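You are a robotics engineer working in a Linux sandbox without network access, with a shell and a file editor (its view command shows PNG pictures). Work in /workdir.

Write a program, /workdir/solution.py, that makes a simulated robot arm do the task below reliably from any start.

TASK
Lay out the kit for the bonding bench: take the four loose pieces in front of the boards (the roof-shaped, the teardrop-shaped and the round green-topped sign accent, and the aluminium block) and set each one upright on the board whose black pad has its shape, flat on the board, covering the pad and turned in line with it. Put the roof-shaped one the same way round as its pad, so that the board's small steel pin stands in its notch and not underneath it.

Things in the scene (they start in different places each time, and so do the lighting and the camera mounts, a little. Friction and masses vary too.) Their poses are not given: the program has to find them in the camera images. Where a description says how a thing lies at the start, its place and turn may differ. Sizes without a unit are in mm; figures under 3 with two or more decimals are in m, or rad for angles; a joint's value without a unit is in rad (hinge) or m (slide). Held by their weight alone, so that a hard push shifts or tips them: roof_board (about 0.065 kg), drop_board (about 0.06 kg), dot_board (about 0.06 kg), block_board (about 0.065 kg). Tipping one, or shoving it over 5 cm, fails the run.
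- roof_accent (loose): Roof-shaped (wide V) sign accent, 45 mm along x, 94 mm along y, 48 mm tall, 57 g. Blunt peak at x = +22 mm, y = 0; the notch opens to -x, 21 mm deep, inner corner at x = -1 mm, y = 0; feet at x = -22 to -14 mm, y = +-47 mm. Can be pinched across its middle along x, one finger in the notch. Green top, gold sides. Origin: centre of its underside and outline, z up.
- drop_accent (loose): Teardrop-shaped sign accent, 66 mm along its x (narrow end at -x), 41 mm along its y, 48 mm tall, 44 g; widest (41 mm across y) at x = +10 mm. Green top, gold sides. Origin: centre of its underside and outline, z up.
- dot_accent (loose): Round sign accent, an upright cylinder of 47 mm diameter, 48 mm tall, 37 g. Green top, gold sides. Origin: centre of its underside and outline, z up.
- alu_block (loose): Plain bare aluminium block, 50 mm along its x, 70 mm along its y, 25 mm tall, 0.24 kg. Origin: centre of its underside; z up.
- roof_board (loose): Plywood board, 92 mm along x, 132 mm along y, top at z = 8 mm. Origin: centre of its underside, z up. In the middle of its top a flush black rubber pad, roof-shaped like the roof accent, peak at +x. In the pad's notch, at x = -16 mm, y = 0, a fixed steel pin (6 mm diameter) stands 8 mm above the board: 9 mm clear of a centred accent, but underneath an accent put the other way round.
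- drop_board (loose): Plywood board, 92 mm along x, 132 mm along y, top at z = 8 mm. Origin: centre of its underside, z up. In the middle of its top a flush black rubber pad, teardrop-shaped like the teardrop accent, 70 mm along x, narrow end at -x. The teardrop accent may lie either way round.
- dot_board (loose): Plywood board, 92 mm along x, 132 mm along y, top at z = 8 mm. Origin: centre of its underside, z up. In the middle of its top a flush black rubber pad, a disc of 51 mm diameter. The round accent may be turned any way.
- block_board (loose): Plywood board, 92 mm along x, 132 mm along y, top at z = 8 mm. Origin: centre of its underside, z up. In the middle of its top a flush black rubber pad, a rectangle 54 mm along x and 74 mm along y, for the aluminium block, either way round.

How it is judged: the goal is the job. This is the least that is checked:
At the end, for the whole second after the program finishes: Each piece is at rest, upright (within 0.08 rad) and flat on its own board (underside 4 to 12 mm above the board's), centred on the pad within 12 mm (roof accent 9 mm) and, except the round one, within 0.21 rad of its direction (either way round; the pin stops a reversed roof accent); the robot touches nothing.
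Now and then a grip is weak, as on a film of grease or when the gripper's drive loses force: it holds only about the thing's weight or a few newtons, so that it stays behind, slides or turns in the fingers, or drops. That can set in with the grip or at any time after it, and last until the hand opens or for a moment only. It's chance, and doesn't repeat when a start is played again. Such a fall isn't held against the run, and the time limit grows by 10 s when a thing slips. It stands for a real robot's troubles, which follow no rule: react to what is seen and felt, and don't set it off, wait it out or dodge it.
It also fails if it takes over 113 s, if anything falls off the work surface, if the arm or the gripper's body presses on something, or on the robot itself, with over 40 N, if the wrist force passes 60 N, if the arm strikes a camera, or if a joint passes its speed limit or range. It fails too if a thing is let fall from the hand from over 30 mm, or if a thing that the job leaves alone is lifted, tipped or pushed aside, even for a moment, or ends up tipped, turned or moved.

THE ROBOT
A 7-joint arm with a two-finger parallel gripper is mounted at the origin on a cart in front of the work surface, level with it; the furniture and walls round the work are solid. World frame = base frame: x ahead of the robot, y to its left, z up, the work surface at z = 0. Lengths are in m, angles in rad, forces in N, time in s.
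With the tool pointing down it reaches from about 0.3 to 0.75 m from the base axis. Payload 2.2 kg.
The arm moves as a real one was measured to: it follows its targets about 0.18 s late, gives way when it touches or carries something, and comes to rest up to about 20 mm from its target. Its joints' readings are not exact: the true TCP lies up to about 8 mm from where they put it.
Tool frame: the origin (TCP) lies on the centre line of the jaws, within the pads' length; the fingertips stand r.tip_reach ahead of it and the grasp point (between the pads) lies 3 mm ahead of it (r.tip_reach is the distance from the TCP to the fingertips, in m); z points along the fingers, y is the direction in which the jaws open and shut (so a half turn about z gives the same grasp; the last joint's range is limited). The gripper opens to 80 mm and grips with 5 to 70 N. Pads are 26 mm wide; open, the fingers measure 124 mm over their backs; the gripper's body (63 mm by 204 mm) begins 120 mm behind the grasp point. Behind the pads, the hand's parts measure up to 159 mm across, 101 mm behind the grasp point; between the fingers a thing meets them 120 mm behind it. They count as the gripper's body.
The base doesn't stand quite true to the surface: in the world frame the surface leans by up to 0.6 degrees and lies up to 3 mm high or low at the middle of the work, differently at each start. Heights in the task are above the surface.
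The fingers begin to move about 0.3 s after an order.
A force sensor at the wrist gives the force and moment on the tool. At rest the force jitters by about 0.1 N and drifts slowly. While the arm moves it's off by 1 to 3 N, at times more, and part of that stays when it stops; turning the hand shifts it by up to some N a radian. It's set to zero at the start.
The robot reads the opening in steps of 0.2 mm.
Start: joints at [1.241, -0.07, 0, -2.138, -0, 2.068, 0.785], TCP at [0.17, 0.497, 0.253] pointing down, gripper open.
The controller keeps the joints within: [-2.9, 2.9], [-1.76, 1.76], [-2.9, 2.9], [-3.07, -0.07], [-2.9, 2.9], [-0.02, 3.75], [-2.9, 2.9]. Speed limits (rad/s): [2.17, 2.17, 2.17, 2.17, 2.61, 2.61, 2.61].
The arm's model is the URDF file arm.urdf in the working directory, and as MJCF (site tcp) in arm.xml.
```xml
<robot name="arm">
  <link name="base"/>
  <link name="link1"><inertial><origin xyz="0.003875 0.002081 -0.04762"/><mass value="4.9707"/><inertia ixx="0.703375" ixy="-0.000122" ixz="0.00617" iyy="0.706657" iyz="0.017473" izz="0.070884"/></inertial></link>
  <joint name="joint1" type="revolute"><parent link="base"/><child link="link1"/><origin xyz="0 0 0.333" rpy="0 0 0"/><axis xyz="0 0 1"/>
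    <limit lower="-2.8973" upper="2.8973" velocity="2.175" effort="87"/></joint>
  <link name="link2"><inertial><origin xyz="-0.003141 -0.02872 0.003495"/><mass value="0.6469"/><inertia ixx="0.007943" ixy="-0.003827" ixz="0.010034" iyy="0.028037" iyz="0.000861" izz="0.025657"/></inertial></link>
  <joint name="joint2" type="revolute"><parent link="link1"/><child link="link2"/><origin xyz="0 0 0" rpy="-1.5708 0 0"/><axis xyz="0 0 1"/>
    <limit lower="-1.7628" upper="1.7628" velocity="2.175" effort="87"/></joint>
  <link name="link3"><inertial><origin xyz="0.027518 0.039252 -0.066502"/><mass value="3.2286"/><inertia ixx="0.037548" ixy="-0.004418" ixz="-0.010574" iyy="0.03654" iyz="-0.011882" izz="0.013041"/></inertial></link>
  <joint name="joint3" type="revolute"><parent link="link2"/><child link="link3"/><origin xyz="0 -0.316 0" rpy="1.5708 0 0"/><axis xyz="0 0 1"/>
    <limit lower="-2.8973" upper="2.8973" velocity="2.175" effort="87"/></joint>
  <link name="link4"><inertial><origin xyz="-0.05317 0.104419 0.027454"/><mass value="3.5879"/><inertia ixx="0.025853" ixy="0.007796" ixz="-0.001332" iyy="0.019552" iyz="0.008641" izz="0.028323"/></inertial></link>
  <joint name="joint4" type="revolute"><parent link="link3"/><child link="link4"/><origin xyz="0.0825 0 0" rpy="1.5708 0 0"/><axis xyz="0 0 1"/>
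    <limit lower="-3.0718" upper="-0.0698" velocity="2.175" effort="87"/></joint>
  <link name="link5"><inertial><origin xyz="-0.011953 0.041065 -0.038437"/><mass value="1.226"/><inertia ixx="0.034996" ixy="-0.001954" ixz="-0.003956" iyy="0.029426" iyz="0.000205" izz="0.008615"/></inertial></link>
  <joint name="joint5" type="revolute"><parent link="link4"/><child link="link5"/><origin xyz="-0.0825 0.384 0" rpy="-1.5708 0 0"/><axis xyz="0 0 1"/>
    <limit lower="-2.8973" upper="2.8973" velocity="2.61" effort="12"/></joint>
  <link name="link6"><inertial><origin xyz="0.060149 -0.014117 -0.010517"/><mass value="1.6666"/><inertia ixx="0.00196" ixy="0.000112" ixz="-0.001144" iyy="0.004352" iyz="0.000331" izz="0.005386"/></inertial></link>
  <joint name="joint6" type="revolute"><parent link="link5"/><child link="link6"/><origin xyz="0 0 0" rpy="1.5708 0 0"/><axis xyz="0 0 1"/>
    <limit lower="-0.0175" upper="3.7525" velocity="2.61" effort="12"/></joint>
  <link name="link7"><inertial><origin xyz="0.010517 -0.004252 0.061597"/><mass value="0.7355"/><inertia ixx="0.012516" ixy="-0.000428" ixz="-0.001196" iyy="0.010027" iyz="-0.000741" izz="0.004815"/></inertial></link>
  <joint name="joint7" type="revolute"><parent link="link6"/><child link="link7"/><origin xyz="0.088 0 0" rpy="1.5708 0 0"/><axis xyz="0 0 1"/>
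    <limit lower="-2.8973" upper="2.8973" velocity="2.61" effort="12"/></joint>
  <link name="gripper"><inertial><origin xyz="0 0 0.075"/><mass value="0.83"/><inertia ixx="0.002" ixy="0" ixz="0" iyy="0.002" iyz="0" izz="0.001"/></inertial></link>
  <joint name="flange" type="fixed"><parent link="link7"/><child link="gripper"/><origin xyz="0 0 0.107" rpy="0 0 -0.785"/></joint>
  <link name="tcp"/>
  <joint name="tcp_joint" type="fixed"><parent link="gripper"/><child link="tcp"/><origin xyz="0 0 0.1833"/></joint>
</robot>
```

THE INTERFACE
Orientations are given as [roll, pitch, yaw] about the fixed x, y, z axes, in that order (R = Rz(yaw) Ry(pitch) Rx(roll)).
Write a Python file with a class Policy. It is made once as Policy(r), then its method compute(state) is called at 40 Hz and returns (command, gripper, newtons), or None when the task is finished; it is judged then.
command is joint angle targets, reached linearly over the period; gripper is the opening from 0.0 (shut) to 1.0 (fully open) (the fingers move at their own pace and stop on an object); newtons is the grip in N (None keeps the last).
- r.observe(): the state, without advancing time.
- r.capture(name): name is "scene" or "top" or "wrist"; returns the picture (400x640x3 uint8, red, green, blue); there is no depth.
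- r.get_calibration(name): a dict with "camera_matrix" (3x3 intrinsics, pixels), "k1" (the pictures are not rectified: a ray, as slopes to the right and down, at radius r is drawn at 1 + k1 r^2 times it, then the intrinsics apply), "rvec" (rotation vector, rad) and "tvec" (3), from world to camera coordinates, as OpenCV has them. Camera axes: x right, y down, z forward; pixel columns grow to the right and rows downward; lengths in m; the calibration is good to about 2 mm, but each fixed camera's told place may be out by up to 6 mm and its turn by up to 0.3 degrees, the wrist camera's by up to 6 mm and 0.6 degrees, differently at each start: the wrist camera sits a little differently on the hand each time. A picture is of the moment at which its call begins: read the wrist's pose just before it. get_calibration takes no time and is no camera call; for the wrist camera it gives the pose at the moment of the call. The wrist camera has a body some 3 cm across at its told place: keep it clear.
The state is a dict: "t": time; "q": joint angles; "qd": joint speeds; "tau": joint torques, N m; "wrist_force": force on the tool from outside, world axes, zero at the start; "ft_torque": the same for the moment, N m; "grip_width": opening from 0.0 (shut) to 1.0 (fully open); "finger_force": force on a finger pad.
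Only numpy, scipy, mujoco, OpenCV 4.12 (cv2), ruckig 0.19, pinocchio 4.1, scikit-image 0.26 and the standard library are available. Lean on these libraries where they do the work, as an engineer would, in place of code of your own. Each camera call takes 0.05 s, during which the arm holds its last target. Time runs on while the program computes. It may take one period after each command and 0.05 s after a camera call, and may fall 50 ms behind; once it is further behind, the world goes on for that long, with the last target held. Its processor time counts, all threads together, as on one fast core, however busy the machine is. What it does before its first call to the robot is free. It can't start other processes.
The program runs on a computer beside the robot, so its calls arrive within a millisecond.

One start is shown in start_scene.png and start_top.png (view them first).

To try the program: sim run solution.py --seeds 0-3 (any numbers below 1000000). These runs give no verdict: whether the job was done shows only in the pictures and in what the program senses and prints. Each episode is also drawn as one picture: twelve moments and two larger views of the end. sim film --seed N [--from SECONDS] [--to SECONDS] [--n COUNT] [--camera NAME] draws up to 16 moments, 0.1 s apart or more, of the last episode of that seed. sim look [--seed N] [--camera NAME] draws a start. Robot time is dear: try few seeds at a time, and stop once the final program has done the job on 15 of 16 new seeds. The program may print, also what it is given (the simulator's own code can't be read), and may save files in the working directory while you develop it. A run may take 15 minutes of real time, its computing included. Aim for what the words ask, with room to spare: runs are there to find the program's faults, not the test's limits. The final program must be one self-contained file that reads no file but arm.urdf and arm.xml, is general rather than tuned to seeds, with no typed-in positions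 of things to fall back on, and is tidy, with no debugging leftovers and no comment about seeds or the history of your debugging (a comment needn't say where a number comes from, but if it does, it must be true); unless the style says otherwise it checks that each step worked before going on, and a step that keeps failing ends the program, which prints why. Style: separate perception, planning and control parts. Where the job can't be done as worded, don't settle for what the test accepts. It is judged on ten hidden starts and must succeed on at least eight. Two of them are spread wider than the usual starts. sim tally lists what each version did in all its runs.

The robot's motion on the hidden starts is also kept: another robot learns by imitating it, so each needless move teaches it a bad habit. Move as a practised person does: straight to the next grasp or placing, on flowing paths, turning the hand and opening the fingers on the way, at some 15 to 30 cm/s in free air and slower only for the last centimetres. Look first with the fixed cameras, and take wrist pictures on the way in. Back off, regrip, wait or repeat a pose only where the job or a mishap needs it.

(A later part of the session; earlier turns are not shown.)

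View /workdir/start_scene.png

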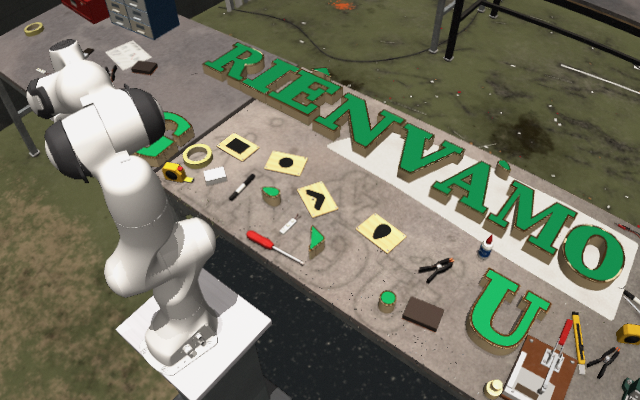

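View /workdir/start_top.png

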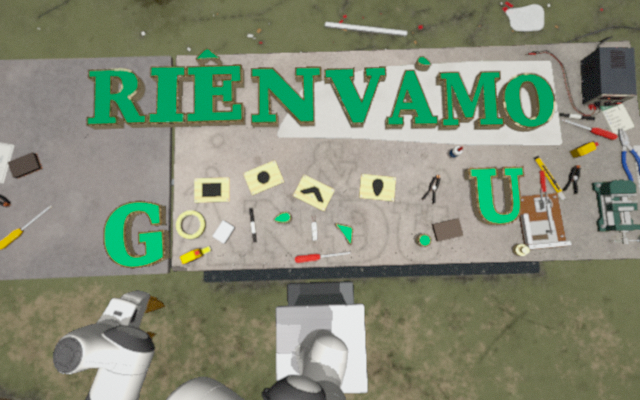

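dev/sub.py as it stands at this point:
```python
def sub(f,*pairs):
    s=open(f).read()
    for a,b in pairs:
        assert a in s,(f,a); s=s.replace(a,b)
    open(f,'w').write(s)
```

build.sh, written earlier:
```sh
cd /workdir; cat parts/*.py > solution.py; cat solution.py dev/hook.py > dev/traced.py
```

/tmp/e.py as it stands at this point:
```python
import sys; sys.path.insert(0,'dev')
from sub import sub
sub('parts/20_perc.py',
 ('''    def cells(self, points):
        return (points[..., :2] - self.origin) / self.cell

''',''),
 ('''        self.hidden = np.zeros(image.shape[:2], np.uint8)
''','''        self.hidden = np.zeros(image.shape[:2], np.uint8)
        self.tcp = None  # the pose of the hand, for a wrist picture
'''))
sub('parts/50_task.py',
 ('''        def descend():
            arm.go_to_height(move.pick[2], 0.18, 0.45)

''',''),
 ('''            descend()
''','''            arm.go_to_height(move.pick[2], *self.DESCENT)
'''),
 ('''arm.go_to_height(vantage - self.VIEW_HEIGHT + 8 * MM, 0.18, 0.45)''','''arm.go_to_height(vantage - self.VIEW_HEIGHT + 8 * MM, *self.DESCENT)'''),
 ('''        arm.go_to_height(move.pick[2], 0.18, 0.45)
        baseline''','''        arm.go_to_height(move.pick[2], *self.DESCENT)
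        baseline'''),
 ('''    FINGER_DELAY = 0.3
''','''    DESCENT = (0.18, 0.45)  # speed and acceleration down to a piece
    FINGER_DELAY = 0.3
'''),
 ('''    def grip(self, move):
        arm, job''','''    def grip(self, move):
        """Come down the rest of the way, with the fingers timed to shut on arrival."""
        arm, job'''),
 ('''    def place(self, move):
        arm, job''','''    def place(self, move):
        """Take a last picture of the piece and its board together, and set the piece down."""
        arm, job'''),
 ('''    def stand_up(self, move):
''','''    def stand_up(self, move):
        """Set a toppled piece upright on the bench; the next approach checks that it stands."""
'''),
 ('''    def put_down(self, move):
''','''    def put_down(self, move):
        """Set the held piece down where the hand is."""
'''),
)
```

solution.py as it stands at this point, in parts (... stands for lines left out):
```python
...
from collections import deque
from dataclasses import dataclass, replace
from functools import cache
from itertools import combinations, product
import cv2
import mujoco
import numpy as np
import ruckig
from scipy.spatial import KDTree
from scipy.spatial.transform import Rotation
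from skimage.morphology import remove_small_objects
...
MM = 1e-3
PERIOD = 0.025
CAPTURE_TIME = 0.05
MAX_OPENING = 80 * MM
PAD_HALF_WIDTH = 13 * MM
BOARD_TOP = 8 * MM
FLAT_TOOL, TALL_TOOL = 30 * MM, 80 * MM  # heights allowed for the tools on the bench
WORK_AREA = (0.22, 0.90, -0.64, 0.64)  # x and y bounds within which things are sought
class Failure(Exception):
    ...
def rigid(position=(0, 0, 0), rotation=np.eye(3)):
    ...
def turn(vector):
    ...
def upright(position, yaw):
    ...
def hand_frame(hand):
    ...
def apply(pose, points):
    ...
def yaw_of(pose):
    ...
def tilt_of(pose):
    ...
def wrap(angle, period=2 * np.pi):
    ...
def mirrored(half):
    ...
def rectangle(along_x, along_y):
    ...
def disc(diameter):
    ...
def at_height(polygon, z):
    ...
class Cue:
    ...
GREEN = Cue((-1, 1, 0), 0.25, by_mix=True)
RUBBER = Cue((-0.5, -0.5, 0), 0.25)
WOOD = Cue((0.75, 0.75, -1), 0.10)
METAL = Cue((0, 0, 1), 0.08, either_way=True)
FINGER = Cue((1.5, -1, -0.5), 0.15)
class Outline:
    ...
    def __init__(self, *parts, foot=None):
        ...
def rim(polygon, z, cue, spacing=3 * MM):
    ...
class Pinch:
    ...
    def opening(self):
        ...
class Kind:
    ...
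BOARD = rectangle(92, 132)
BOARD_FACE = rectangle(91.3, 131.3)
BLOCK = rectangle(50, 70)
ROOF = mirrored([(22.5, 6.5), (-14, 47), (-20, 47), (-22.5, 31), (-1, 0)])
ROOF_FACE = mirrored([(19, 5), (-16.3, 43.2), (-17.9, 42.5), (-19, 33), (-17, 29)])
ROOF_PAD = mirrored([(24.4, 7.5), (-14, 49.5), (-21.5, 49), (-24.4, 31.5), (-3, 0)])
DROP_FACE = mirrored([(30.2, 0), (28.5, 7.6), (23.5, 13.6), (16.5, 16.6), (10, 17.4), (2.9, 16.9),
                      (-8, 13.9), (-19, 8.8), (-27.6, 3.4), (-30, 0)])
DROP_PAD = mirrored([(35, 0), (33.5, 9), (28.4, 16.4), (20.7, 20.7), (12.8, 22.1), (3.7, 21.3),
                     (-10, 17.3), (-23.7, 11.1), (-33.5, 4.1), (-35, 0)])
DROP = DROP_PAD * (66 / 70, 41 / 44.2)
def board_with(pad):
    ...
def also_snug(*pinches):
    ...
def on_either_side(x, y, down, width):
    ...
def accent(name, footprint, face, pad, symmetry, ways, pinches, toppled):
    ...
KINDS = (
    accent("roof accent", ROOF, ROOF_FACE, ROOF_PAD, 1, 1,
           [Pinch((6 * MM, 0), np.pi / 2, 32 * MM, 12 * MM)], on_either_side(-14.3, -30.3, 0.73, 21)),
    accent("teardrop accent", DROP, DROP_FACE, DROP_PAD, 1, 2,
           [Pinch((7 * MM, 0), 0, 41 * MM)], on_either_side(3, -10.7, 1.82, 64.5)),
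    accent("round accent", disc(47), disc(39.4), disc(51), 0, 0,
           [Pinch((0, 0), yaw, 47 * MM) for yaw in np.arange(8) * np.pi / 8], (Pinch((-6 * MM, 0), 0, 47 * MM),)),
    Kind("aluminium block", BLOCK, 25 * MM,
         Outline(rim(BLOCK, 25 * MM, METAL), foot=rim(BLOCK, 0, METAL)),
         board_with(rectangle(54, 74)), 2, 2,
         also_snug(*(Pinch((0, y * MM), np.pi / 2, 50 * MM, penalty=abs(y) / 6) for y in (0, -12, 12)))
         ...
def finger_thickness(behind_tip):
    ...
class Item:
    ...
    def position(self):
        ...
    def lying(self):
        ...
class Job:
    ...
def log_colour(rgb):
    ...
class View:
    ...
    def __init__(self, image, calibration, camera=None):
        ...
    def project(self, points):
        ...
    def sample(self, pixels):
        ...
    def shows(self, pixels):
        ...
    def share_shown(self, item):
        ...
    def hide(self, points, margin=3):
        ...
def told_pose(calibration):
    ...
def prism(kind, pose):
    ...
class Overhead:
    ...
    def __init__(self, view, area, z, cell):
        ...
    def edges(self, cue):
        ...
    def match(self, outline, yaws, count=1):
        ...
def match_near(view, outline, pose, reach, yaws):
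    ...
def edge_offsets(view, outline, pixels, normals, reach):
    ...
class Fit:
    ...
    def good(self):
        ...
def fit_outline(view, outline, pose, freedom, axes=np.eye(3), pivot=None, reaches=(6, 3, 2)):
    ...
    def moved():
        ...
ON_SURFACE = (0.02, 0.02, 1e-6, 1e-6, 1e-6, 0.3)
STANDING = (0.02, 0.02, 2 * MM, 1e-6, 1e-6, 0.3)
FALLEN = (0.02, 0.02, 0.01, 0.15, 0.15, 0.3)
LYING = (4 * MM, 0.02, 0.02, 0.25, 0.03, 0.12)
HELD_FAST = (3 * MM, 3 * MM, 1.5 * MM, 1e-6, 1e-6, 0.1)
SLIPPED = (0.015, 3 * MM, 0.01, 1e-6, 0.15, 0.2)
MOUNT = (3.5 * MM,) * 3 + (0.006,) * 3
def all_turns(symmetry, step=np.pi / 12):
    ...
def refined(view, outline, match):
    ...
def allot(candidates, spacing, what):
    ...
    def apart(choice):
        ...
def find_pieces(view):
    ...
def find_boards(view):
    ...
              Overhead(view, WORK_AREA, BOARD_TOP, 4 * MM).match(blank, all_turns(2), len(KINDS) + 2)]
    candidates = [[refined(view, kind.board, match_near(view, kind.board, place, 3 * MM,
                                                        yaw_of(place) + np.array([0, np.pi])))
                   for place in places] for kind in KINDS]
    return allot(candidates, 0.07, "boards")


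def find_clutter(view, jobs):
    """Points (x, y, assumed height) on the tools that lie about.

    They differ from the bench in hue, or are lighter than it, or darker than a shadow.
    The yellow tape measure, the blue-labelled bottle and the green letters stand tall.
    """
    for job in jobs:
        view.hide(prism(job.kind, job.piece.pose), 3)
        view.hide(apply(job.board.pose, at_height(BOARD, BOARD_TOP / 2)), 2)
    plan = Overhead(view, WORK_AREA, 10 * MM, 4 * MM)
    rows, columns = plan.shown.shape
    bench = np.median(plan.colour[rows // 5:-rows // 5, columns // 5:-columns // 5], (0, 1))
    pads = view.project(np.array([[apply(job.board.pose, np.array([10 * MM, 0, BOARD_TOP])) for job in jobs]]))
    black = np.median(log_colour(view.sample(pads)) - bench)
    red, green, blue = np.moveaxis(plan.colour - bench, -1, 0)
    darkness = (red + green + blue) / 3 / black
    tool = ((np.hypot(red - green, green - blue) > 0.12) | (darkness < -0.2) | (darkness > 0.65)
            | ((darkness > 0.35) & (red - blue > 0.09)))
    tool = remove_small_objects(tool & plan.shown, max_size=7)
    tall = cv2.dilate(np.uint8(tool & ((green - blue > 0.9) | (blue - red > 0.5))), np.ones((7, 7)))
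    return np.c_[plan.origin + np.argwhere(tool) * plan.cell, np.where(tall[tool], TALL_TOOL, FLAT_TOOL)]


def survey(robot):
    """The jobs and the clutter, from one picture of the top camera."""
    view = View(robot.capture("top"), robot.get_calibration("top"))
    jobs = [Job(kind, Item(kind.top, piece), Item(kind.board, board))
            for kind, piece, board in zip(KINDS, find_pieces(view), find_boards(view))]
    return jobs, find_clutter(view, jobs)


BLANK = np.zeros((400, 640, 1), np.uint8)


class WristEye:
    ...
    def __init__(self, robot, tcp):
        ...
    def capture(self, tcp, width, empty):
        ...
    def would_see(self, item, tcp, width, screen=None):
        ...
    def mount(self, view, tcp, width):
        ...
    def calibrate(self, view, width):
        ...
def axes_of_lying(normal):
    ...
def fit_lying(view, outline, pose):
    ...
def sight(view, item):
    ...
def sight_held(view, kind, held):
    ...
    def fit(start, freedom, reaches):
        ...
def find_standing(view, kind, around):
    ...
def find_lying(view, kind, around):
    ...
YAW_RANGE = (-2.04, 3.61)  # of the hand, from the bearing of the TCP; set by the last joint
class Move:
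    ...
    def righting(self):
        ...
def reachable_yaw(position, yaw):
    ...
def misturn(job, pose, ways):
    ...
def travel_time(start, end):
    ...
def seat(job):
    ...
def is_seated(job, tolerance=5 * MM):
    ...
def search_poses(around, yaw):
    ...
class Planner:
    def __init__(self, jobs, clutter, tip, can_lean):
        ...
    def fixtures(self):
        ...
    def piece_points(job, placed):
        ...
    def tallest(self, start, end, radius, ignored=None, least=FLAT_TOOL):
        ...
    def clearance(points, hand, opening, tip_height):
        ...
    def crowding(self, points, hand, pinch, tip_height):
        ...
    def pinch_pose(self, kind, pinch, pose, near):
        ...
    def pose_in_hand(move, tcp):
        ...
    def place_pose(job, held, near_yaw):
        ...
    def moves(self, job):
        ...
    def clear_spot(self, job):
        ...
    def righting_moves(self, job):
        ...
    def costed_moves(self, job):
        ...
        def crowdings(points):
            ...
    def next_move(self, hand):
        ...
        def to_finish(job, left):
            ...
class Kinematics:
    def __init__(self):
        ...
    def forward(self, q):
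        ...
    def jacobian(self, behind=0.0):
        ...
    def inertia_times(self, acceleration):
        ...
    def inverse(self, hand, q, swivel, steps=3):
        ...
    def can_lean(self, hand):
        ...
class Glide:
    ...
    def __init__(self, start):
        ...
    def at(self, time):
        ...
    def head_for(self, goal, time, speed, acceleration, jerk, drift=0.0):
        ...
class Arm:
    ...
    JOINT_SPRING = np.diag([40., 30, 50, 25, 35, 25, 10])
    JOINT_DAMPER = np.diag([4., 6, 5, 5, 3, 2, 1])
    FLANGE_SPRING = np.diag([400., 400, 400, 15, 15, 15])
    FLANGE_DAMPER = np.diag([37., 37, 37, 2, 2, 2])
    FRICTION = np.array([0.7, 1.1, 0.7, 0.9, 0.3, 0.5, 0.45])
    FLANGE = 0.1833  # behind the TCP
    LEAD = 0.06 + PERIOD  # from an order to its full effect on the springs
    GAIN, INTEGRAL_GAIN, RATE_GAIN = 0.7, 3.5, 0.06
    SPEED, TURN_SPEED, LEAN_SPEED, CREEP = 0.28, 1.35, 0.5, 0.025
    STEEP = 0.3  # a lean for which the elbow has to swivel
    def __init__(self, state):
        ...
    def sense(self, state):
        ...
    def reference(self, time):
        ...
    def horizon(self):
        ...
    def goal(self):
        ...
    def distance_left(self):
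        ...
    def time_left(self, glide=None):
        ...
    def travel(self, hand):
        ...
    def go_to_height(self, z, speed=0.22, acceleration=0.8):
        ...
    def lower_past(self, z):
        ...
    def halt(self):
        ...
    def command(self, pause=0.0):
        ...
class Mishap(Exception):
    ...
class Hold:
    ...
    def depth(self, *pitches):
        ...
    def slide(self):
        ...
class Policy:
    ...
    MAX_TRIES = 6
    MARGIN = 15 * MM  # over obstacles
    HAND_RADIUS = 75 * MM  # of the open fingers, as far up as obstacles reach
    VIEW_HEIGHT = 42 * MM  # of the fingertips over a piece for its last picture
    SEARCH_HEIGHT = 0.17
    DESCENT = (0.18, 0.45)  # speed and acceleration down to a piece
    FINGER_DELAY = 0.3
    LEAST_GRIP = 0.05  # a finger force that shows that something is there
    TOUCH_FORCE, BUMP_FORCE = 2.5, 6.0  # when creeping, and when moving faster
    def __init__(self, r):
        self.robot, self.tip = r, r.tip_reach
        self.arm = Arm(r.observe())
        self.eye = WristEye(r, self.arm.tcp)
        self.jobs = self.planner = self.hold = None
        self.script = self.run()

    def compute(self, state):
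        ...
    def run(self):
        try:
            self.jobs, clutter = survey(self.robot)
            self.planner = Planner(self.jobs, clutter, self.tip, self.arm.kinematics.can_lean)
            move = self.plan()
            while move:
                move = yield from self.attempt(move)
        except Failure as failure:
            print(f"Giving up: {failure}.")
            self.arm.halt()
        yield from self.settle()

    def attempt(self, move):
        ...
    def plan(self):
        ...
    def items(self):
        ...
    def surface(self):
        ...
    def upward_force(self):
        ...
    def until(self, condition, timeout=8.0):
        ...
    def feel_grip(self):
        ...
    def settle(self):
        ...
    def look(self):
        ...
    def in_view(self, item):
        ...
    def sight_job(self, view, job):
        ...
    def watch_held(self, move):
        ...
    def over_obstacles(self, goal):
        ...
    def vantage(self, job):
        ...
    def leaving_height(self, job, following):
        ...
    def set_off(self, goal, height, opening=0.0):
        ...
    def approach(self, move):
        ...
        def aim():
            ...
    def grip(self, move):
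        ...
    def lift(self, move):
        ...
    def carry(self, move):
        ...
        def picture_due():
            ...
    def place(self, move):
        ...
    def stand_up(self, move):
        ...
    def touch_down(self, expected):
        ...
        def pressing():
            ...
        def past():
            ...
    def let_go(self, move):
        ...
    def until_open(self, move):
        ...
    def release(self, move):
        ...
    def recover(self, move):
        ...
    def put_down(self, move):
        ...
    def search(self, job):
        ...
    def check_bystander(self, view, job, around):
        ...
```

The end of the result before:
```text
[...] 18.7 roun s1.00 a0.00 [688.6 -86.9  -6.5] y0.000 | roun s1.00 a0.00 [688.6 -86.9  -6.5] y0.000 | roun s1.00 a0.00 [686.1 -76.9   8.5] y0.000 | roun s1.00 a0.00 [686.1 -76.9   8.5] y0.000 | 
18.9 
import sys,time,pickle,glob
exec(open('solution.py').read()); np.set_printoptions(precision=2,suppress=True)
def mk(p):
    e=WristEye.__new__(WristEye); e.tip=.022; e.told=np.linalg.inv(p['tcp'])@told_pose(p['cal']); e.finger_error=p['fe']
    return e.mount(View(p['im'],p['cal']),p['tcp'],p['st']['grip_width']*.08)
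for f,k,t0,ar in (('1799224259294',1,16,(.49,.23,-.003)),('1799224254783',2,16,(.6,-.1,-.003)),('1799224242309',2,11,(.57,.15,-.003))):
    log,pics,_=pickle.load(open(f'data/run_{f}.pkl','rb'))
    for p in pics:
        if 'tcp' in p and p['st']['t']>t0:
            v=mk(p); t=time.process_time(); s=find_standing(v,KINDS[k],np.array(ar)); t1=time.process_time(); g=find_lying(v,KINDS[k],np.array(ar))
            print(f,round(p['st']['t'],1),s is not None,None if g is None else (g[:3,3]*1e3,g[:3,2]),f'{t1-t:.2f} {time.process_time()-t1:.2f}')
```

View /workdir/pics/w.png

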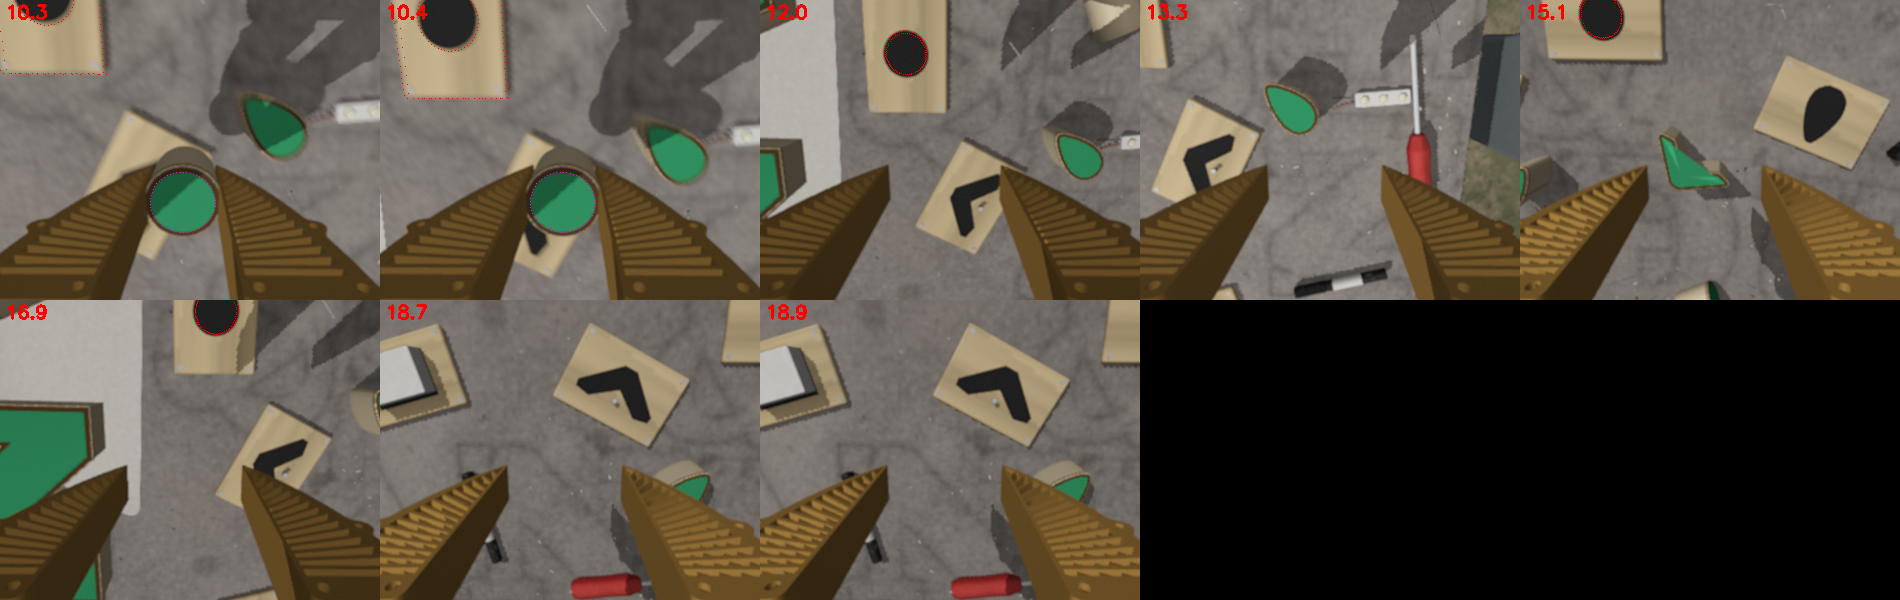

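```bash
cd /workdir && cat > /tmp/e.py <<'EOF'
import sys; sys.path.insert(0,'dev')
from sub import sub
sub('parts/25_surv.py',
 ('''def find_clutter(view, jobs):''','''def hide_job(view, job, margin):
    view.hide(prism(job.kind, job.piece.pose), margin + 1)
    view.hide(apply(job.board.pose, at_height(BOARD, BOARD_TOP / 2)), margin)


def find_clutter(view, jobs):'''),
 ('''        view.hide(prism(job.kind, job.piece.pose), 3)
        view.hide(apply(job.board.pose, at_height(BOARD, BOARD_TOP / 2)), 2)
''','''        hide_job(view, job, 2)
'''),
 ('''def survey(robot):
    """The jobs and the clutter, from one picture of the top camera."""
    view = View(robot.capture("top"), robot.get_calibration("top"))
    jobs = [Job(kind, Item(kind.top, piece), Item(kind.board, board))
            for kind, piece, board in zip(KINDS, find_pieces(view), find_boards(view))]
    return jobs, find_clutter(view, jobs)
''','''class TopEye:
    """The top camera."""

    def __init__(self, robot):
        self.robot, self.first = robot, None

    def capture(self):
        return View(self.robot.capture("top"), self.robot.get_calibration("top"))

    def survey(self):
        """The jobs and the clutter, from one picture."""
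        view = self.first = self.capture()
        jobs = [Job(kind, Item(kind.top, piece), Item(kind.board, board))
                for kind, piece, board in zip(KINDS, find_pieces(view), find_boards(view))]
        return jobs, find_clutter(view, jobs)

    def find_stray(self, others, tcp):
        """Where (x, y) gold or green has turned up since the survey, apart from the other jobs; else None."""
        view = self.capture()
        view.hide(apply(tcp, np.vstack([at_height(rectangle(63, 170), z) for z in (-0.12, 0.025)])))
        for job in others:
            hide_job(view, job, 5)
        before, now = (Overhead(v, WORK_AREA, 25 * MM, 4 * MM) for v in (self.first, view))
        was, is_ = (plan.colour[..., 1] - plan.colour[..., 2] for plan in (before, now))
        new = (is_ > cv2.dilate(was, np.ones((3, 3))) + 0.15) & now.shown
        _, _, stats, centroids = cv2.connectedComponentsWithStats(np.uint8(new))
        areas = stats[:, cv2.CC_STAT_AREA] * (stats[:, cv2.CC_STAT_AREA] < 500)
        return now.origin + centroids[areas.argmax(), ::-1] * now.cell if areas.max() > 40 else None
'''))
sub('parts/50_task.py',
 ('''        self.eye = WristEye(r, self.arm.tcp)
''','''        self.eye, self.top_eye = WristEye(r, self.arm.tcp), TopEye(r)
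'''),
 ('survey(self.robot)','self.top_eye.survey()'))
EOF
python3 /tmp/e.py && sh dev/build.sh && cat > dev/t_stray.py <<'EOF'
import sys,time,pickle,glob
exec(open('solution.py').read()); np.set_printoptions(precision=3,suppress=True)
K=Kinematics(); tiles=[]
for f in sorted(glob.glob('data/run_*.pkl')):
    log,pics,_=pickle.load(open(f,'rb'))
    tops=[p for p in pics if p['cam']=='top']
    if len(tops)<2: continue
    class R:
        p=tops[0]
        def capture(s,n): return s.p['im']
        def get_calibration(s,n): return s.p['cal']
    r=R(); e=TopEye(r); jobs,_=e.survey(); r.p=tops[-1]
    for j in jobs: j.piece.pose=seat(j)
    t=time.process_time(); s=e.find_stray(jobs,K.forward(r.p['st']['q'])); print(f,s,round(time.process_time()-t,3))
    v=e.capture(); before,now=(Overhead(x,WORK_AREA,.025,.004) for x in (e.first,v))
    was,is_=(p.colour[...,1]-p.colour[...,2] for p in (before,now))
    im=np.uint8(np.clip(np.exp(now.colour)-6,0,255)); new=is_>cv2.dilate(was,np.ones((3,3)))+.15
    im[new]=(255,0,255)
    if s is not None: cv2.circle(im,tuple(int(x) for x in ((s-now.origin)/now.cell)[::-1]),14,(0,255,255),1)
    im=np.ascontiguousarray(im[::-1,::-1,::-1]); cv2.putText(im,f[-10:-4],(2,12),0,.4,(0,0,255)); tiles.append(im)
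while len(tiles)%5: tiles.append(tiles[0]*0)
cv2.imwrite('pics/s.png',np.vstack([np.hstack(tiles[i:i+5]) for i in range(0,len(tiles),5)]))
EOF
OMP_NUM_THREADS=1 python3 dev/t_stray.py; grep -n "survey(" dev/t_*.py
```

View /workdir/pics/s.png

```text
data/run_1799224159289.pkl None 0.009
data/run_1799224159987.pkl None 0.01
data/run_1799224161131.pkl None 0.008
data/run_1799224167684.pkl None 0.007
data/run_1799224242309.pkl None 0.009
data/run_1799224254783.pkl None 0.009
data/run_1799224259294.pkl None 0.009
data/run_1799224672173.pkl [0.559 0.219] 0.01
data/run_1799224683596.pkl None 0.008
data/run_1799224748012.pkl None 0.008
data/run_1799225024296.pkl None 0.009
data/run_1799225081530.pkl None 0.009
dev/t_stray.py:12:    r=R(); e=TopEye(r); jobs,_=e.survey(); r.p=tops[-1]
dev/t_top.py:10:    jobs,cl=survey(R()); t1=time.process_time(); P=Planner(jobs,cl,.022,None); hand=np.array([.17,.497,.25,1.24,0])
```

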